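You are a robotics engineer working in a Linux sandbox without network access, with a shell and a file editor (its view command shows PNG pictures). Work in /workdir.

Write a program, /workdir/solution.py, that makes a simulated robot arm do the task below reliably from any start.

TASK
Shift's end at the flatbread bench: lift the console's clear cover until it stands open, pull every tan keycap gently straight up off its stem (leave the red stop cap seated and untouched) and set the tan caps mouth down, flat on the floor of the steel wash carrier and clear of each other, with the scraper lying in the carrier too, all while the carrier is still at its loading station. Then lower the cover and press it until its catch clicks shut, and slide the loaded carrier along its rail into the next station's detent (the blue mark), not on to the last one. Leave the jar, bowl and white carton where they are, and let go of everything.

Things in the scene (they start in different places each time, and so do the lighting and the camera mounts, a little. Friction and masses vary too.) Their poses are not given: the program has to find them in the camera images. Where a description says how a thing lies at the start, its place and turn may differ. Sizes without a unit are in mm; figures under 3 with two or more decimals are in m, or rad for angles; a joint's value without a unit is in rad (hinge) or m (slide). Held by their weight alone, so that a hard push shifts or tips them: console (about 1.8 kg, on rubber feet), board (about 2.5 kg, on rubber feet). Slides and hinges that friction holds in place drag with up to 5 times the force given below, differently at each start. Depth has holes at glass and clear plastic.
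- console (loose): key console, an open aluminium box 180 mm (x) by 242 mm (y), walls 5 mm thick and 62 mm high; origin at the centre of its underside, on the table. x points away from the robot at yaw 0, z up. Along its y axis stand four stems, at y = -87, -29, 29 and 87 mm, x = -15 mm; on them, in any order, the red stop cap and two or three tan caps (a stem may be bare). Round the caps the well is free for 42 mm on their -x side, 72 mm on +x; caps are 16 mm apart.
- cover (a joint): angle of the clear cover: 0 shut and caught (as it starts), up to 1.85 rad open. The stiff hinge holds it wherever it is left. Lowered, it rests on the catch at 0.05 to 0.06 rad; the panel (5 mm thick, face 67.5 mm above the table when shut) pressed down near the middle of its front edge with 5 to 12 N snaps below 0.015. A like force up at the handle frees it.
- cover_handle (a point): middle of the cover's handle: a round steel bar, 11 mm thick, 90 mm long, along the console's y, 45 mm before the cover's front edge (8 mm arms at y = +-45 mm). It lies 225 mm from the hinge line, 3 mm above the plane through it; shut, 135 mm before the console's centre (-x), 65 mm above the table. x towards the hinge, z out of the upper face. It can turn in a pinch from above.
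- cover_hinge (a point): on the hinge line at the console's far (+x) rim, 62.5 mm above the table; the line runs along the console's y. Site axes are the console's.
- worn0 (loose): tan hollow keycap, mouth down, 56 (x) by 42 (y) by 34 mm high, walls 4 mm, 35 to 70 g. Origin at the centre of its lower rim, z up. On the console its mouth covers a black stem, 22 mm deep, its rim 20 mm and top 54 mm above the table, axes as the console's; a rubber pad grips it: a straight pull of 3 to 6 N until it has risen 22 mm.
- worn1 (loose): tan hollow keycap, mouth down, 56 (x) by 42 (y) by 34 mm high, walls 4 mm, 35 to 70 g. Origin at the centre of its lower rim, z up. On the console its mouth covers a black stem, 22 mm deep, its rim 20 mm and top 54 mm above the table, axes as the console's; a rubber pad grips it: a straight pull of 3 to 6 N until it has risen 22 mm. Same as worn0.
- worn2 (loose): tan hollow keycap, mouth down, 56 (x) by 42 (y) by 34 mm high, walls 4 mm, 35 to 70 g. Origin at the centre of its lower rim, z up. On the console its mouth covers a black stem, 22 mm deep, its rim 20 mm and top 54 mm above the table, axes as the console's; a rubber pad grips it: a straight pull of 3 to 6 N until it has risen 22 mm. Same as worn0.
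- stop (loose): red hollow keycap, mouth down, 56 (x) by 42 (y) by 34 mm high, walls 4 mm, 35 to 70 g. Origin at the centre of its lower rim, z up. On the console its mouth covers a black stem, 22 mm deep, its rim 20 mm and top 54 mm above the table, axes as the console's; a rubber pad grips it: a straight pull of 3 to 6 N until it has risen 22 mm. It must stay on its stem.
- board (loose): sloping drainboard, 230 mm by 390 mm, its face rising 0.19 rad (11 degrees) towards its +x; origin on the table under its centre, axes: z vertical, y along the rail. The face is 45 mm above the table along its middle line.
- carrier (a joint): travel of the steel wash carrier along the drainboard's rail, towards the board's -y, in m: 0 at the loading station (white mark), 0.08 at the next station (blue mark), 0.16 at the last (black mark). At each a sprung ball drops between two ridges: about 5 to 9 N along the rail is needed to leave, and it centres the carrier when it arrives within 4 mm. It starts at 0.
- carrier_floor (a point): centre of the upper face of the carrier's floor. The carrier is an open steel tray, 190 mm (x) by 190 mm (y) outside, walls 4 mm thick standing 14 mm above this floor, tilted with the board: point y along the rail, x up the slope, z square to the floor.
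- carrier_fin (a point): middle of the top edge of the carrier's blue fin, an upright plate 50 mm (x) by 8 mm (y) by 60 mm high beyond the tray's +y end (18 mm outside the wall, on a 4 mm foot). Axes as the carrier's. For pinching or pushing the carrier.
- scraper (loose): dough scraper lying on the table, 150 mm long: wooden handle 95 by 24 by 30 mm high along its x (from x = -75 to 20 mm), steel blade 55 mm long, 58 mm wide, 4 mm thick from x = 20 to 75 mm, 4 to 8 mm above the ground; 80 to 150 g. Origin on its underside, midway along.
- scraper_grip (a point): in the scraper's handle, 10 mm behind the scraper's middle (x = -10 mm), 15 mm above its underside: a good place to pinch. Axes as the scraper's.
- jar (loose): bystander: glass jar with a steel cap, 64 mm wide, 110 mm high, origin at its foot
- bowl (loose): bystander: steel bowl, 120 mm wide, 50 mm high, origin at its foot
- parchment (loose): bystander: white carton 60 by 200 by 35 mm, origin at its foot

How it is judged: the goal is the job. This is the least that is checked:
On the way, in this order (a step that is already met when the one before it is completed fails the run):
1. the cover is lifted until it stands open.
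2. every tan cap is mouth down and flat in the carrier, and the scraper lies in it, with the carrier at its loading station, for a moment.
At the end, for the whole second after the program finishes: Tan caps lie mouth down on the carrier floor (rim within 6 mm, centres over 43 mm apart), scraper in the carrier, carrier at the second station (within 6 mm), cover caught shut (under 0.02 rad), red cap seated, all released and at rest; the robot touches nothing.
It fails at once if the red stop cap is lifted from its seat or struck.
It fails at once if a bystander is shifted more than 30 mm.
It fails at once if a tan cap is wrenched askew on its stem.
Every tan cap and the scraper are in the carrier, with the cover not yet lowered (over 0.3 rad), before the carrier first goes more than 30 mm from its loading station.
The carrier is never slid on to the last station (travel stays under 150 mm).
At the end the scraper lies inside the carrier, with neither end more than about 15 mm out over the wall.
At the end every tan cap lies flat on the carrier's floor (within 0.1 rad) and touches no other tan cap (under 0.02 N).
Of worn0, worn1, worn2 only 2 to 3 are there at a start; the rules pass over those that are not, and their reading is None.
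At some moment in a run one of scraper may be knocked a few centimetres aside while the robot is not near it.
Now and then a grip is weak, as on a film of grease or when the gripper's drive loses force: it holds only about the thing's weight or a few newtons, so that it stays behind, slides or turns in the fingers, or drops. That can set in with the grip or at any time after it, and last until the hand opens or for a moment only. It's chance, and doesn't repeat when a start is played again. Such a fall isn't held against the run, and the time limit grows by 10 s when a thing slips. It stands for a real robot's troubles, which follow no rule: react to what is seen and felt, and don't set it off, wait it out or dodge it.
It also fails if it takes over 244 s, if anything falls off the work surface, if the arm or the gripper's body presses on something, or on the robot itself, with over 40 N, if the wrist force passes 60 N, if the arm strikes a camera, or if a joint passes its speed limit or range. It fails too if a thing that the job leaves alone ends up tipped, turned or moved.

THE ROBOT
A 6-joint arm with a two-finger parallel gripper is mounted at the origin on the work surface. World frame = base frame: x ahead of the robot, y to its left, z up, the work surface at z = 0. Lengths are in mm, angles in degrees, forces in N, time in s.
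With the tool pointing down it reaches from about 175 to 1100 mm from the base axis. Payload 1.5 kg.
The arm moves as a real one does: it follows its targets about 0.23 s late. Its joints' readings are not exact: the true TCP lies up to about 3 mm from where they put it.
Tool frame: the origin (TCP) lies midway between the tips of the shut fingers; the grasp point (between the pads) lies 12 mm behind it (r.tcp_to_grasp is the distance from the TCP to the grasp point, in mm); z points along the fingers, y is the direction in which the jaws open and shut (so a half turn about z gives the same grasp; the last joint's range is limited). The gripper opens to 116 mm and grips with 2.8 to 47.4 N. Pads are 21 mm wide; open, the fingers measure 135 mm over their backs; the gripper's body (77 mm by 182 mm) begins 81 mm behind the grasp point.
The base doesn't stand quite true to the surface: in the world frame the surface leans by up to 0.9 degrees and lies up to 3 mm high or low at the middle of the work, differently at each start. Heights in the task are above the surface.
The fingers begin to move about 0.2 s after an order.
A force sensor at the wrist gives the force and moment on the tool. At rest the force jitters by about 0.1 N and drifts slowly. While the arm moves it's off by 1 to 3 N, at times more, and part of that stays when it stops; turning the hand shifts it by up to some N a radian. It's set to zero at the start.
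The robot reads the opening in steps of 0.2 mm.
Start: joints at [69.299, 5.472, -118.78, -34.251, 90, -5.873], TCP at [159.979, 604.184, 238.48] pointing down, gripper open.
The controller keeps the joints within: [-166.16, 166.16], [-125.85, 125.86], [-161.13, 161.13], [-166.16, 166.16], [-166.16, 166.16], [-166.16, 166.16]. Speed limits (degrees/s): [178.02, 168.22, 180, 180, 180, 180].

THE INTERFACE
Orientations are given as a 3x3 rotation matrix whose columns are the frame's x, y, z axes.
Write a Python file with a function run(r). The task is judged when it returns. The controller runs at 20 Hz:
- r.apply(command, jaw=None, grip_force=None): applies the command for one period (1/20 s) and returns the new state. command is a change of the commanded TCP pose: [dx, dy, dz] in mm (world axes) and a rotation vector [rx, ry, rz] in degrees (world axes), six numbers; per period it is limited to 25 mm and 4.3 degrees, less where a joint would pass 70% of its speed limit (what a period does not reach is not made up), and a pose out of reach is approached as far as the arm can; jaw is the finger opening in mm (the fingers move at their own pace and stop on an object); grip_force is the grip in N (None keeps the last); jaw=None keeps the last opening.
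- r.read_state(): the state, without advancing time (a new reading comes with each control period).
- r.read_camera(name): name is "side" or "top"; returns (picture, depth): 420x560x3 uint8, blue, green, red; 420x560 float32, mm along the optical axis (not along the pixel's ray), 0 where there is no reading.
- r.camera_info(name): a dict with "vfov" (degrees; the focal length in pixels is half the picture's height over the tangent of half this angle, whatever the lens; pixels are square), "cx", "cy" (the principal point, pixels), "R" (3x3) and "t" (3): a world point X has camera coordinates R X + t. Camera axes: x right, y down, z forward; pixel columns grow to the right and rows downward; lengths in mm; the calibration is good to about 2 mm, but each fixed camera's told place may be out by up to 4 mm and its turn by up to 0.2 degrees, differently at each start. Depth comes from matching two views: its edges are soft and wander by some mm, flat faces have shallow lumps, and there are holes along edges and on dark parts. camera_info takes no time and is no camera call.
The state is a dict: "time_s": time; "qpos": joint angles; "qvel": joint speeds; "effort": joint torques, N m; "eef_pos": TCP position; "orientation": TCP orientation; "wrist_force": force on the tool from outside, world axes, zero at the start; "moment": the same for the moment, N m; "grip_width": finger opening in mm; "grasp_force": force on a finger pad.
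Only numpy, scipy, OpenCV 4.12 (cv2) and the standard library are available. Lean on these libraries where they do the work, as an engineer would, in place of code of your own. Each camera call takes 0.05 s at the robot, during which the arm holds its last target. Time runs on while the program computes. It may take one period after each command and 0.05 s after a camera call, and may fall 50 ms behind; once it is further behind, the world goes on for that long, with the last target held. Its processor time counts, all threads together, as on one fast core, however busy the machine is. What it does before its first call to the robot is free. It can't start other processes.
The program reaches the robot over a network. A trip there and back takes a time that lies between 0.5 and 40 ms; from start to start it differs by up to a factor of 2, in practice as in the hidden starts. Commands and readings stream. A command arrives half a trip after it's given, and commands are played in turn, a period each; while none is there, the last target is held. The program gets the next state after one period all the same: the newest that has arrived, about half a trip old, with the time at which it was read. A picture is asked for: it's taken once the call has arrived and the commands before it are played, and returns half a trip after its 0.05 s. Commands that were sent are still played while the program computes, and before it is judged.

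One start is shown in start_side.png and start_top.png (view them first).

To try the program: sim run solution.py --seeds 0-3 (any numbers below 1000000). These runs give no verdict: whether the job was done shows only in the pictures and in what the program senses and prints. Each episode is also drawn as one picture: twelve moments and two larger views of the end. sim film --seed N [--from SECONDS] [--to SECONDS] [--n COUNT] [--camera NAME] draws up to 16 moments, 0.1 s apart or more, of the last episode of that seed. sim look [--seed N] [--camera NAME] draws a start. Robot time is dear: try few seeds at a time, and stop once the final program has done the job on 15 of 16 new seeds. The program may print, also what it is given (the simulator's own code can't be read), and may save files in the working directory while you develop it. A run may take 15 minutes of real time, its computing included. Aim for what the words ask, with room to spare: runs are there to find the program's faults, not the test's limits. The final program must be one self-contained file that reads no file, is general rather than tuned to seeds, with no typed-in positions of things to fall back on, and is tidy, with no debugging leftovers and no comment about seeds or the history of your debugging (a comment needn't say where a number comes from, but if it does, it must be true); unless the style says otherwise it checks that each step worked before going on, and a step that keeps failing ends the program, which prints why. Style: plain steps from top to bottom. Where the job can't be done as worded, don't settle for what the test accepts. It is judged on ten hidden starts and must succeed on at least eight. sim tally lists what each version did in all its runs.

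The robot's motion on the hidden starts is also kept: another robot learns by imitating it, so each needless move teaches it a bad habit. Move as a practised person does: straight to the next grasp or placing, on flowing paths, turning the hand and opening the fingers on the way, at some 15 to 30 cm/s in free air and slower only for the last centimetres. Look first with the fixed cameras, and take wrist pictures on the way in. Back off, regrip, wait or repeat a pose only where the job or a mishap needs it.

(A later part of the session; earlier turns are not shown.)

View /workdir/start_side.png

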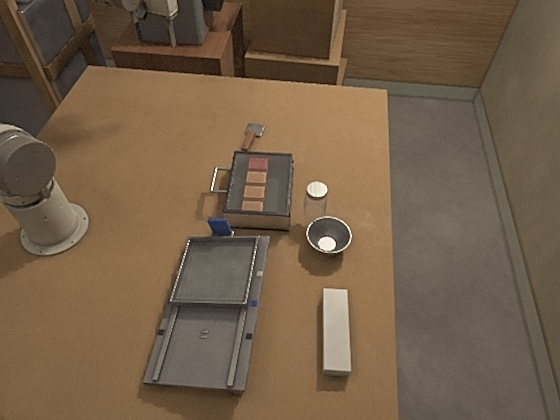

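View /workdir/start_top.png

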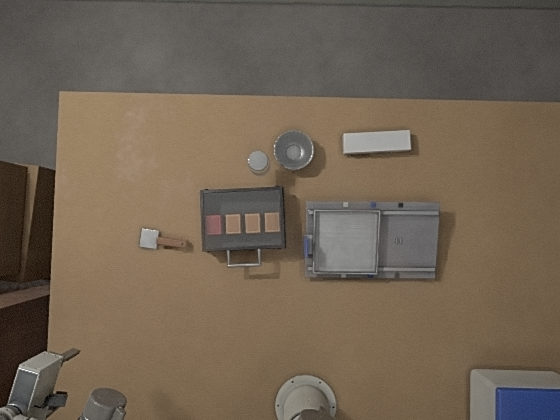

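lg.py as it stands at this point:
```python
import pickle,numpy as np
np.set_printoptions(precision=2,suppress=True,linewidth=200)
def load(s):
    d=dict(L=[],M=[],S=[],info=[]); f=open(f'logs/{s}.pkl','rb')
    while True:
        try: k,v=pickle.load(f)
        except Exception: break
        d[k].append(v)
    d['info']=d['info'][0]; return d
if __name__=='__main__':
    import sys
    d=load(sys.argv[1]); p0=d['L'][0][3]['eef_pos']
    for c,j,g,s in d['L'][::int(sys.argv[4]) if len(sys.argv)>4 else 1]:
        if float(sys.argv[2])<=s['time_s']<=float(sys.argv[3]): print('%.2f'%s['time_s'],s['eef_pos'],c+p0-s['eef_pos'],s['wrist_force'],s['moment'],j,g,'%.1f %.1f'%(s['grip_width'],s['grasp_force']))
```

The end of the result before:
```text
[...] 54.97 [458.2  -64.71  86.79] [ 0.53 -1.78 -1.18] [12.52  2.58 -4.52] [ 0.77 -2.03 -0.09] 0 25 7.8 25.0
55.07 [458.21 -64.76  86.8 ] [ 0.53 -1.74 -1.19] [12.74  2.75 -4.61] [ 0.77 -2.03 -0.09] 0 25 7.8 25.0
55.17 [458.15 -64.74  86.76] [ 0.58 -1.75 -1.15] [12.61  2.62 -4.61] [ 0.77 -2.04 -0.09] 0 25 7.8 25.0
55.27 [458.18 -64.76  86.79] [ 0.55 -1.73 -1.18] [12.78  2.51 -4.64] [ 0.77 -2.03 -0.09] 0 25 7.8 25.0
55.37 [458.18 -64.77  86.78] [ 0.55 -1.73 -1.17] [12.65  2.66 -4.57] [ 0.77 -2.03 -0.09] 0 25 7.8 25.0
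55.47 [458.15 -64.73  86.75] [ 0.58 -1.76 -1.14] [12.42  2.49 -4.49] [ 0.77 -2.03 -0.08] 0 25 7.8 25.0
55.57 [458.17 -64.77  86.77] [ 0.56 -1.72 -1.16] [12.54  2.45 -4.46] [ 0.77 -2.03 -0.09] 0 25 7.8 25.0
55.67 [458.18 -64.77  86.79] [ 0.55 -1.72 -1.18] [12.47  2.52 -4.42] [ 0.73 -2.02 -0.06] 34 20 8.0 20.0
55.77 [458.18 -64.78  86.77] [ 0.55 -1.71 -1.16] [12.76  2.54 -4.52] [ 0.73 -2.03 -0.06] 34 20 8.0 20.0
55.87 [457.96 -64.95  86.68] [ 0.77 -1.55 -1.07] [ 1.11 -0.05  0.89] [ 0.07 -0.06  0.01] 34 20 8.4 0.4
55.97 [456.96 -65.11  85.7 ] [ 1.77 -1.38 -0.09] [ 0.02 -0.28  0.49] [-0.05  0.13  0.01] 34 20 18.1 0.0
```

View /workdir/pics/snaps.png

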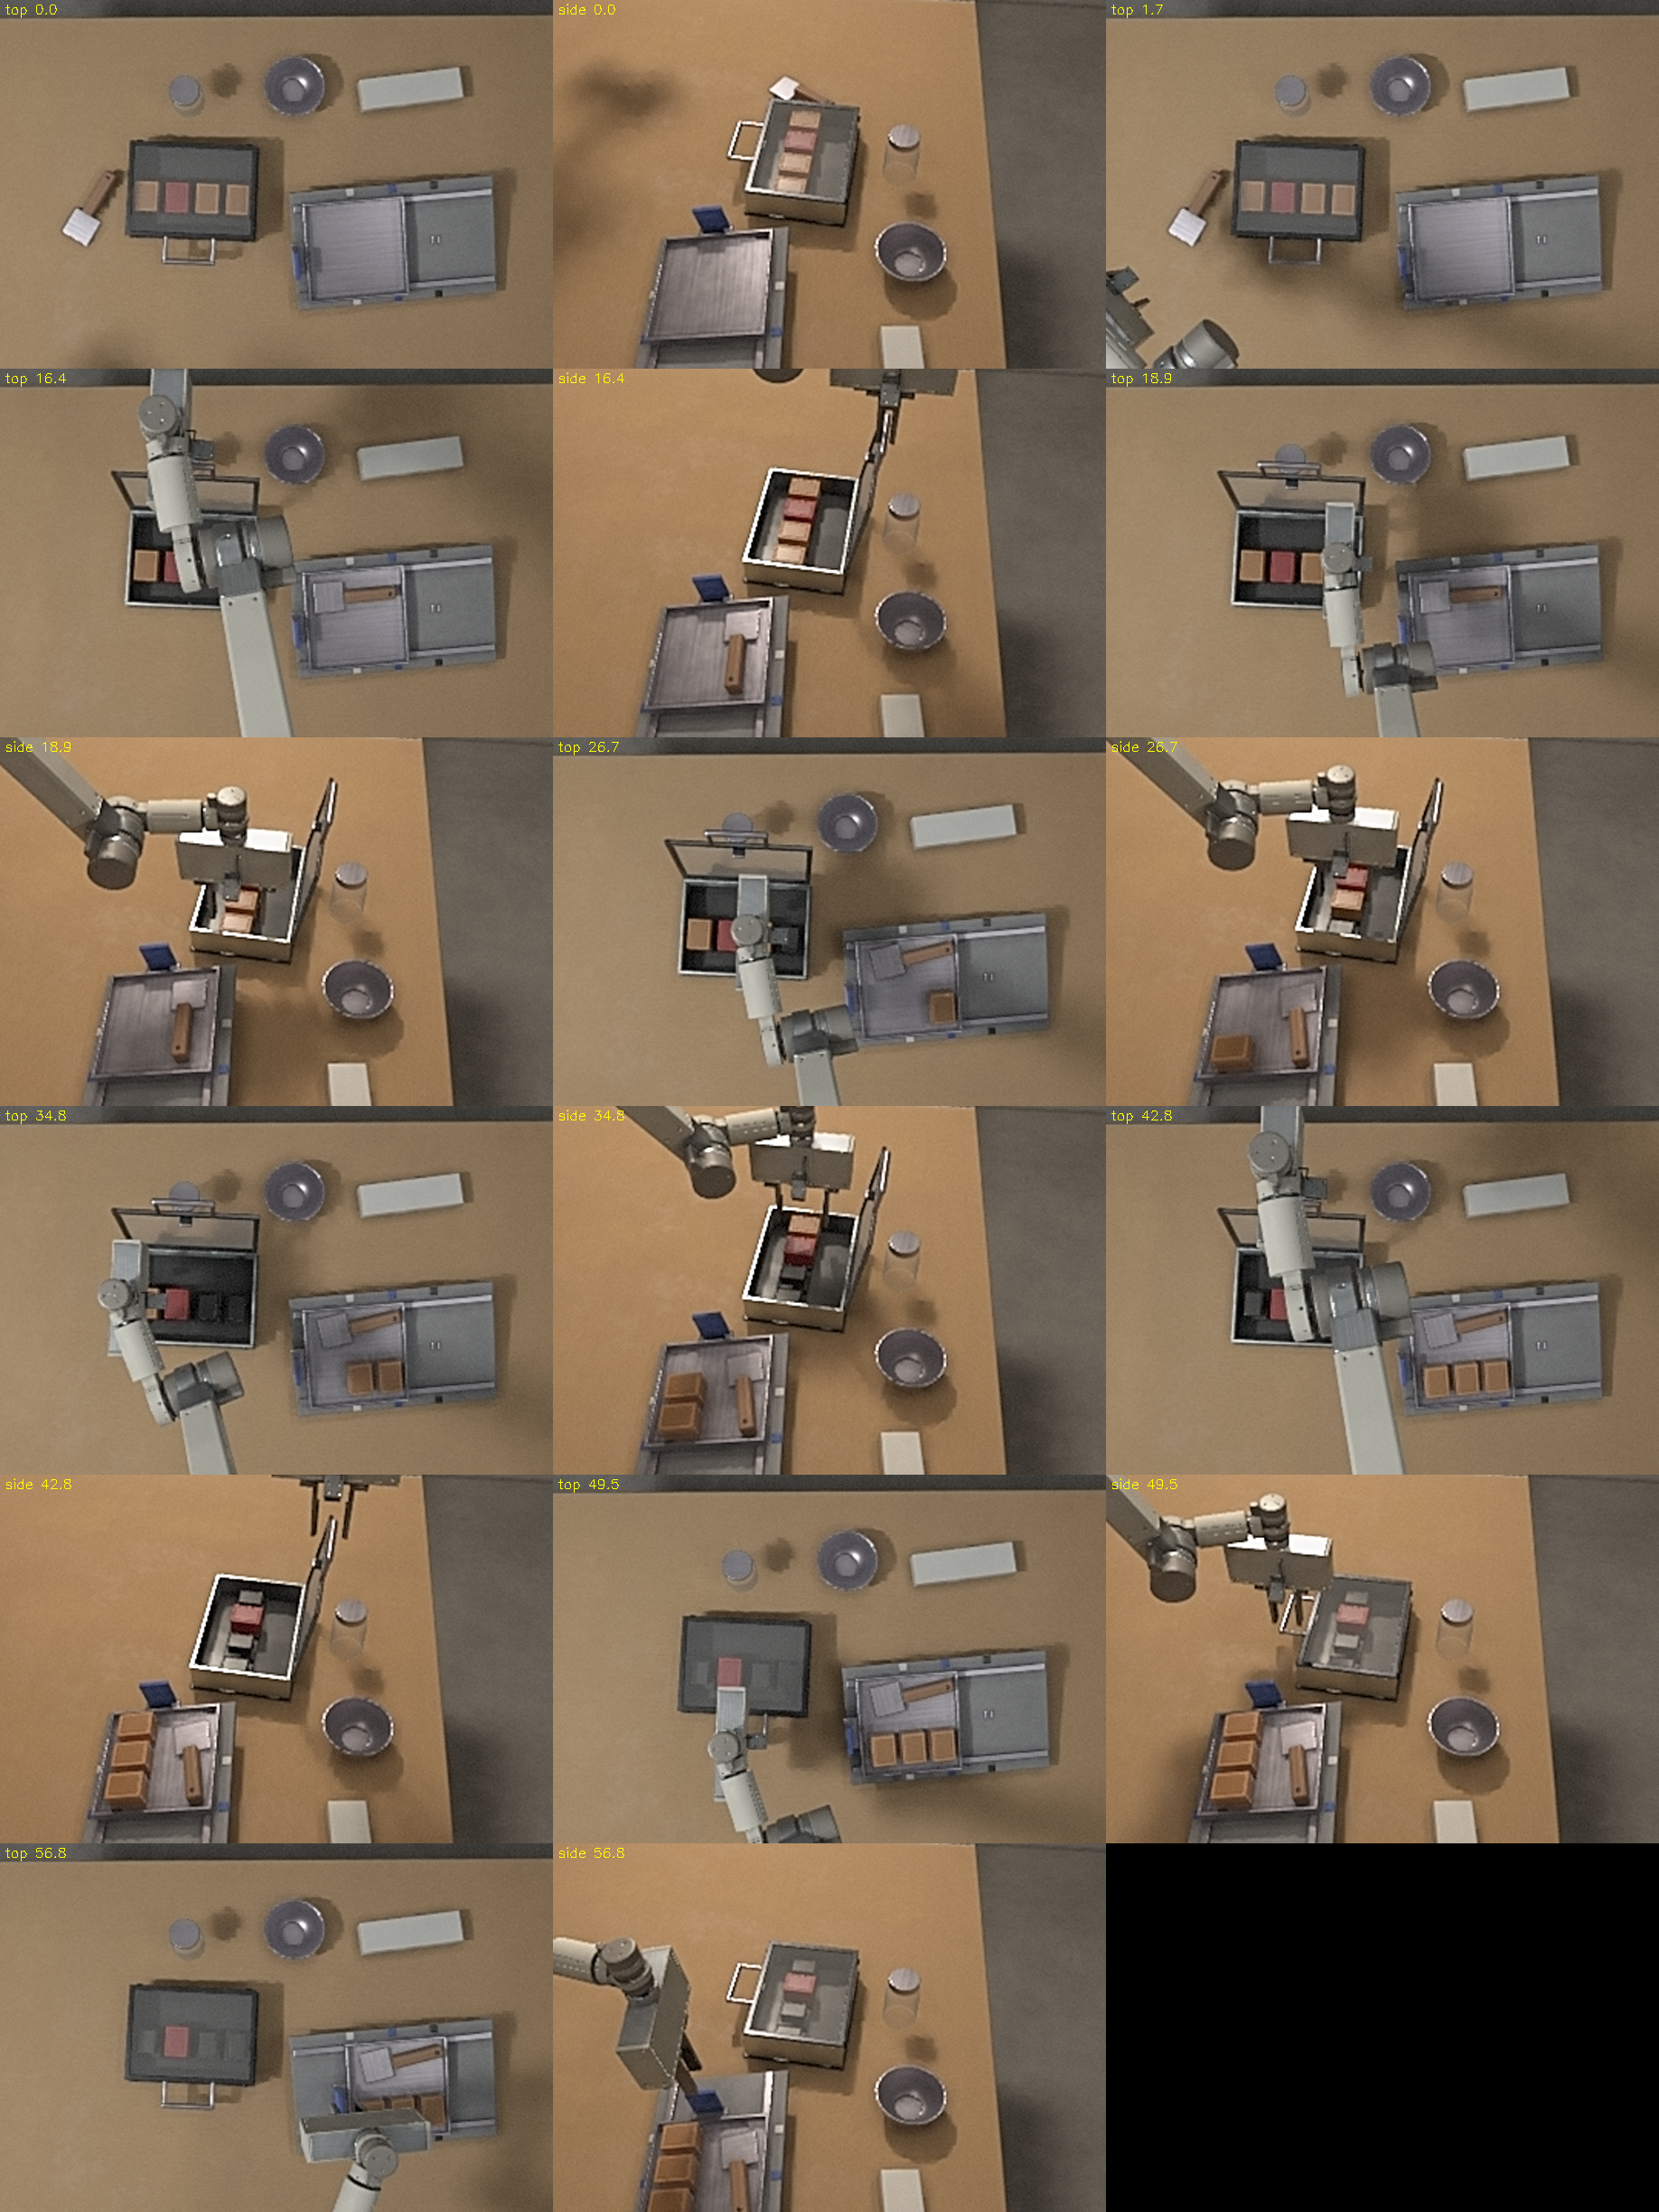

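```bash
cd /workdir; sim film --seed 5 --from 19 --to 26.5 --n 16 --camera side; python3 - <<'E'
import sys; sys.path.insert(0,'/workdir')
from lg import *
q=np.array([l[3]['qpos'] for l in load(5)['L']]); print(q.min(0),q.max(0))
E
```

View /workdir/pics/part_4_5.png

```text
picture: /workdir/pics/part_4_5.png
[ -31.9   -13.05 -154.79  -88.02   90.   -125.6 ] [ 69.3   35.4  -99.58 -24.55  97.13  -5.87]
```

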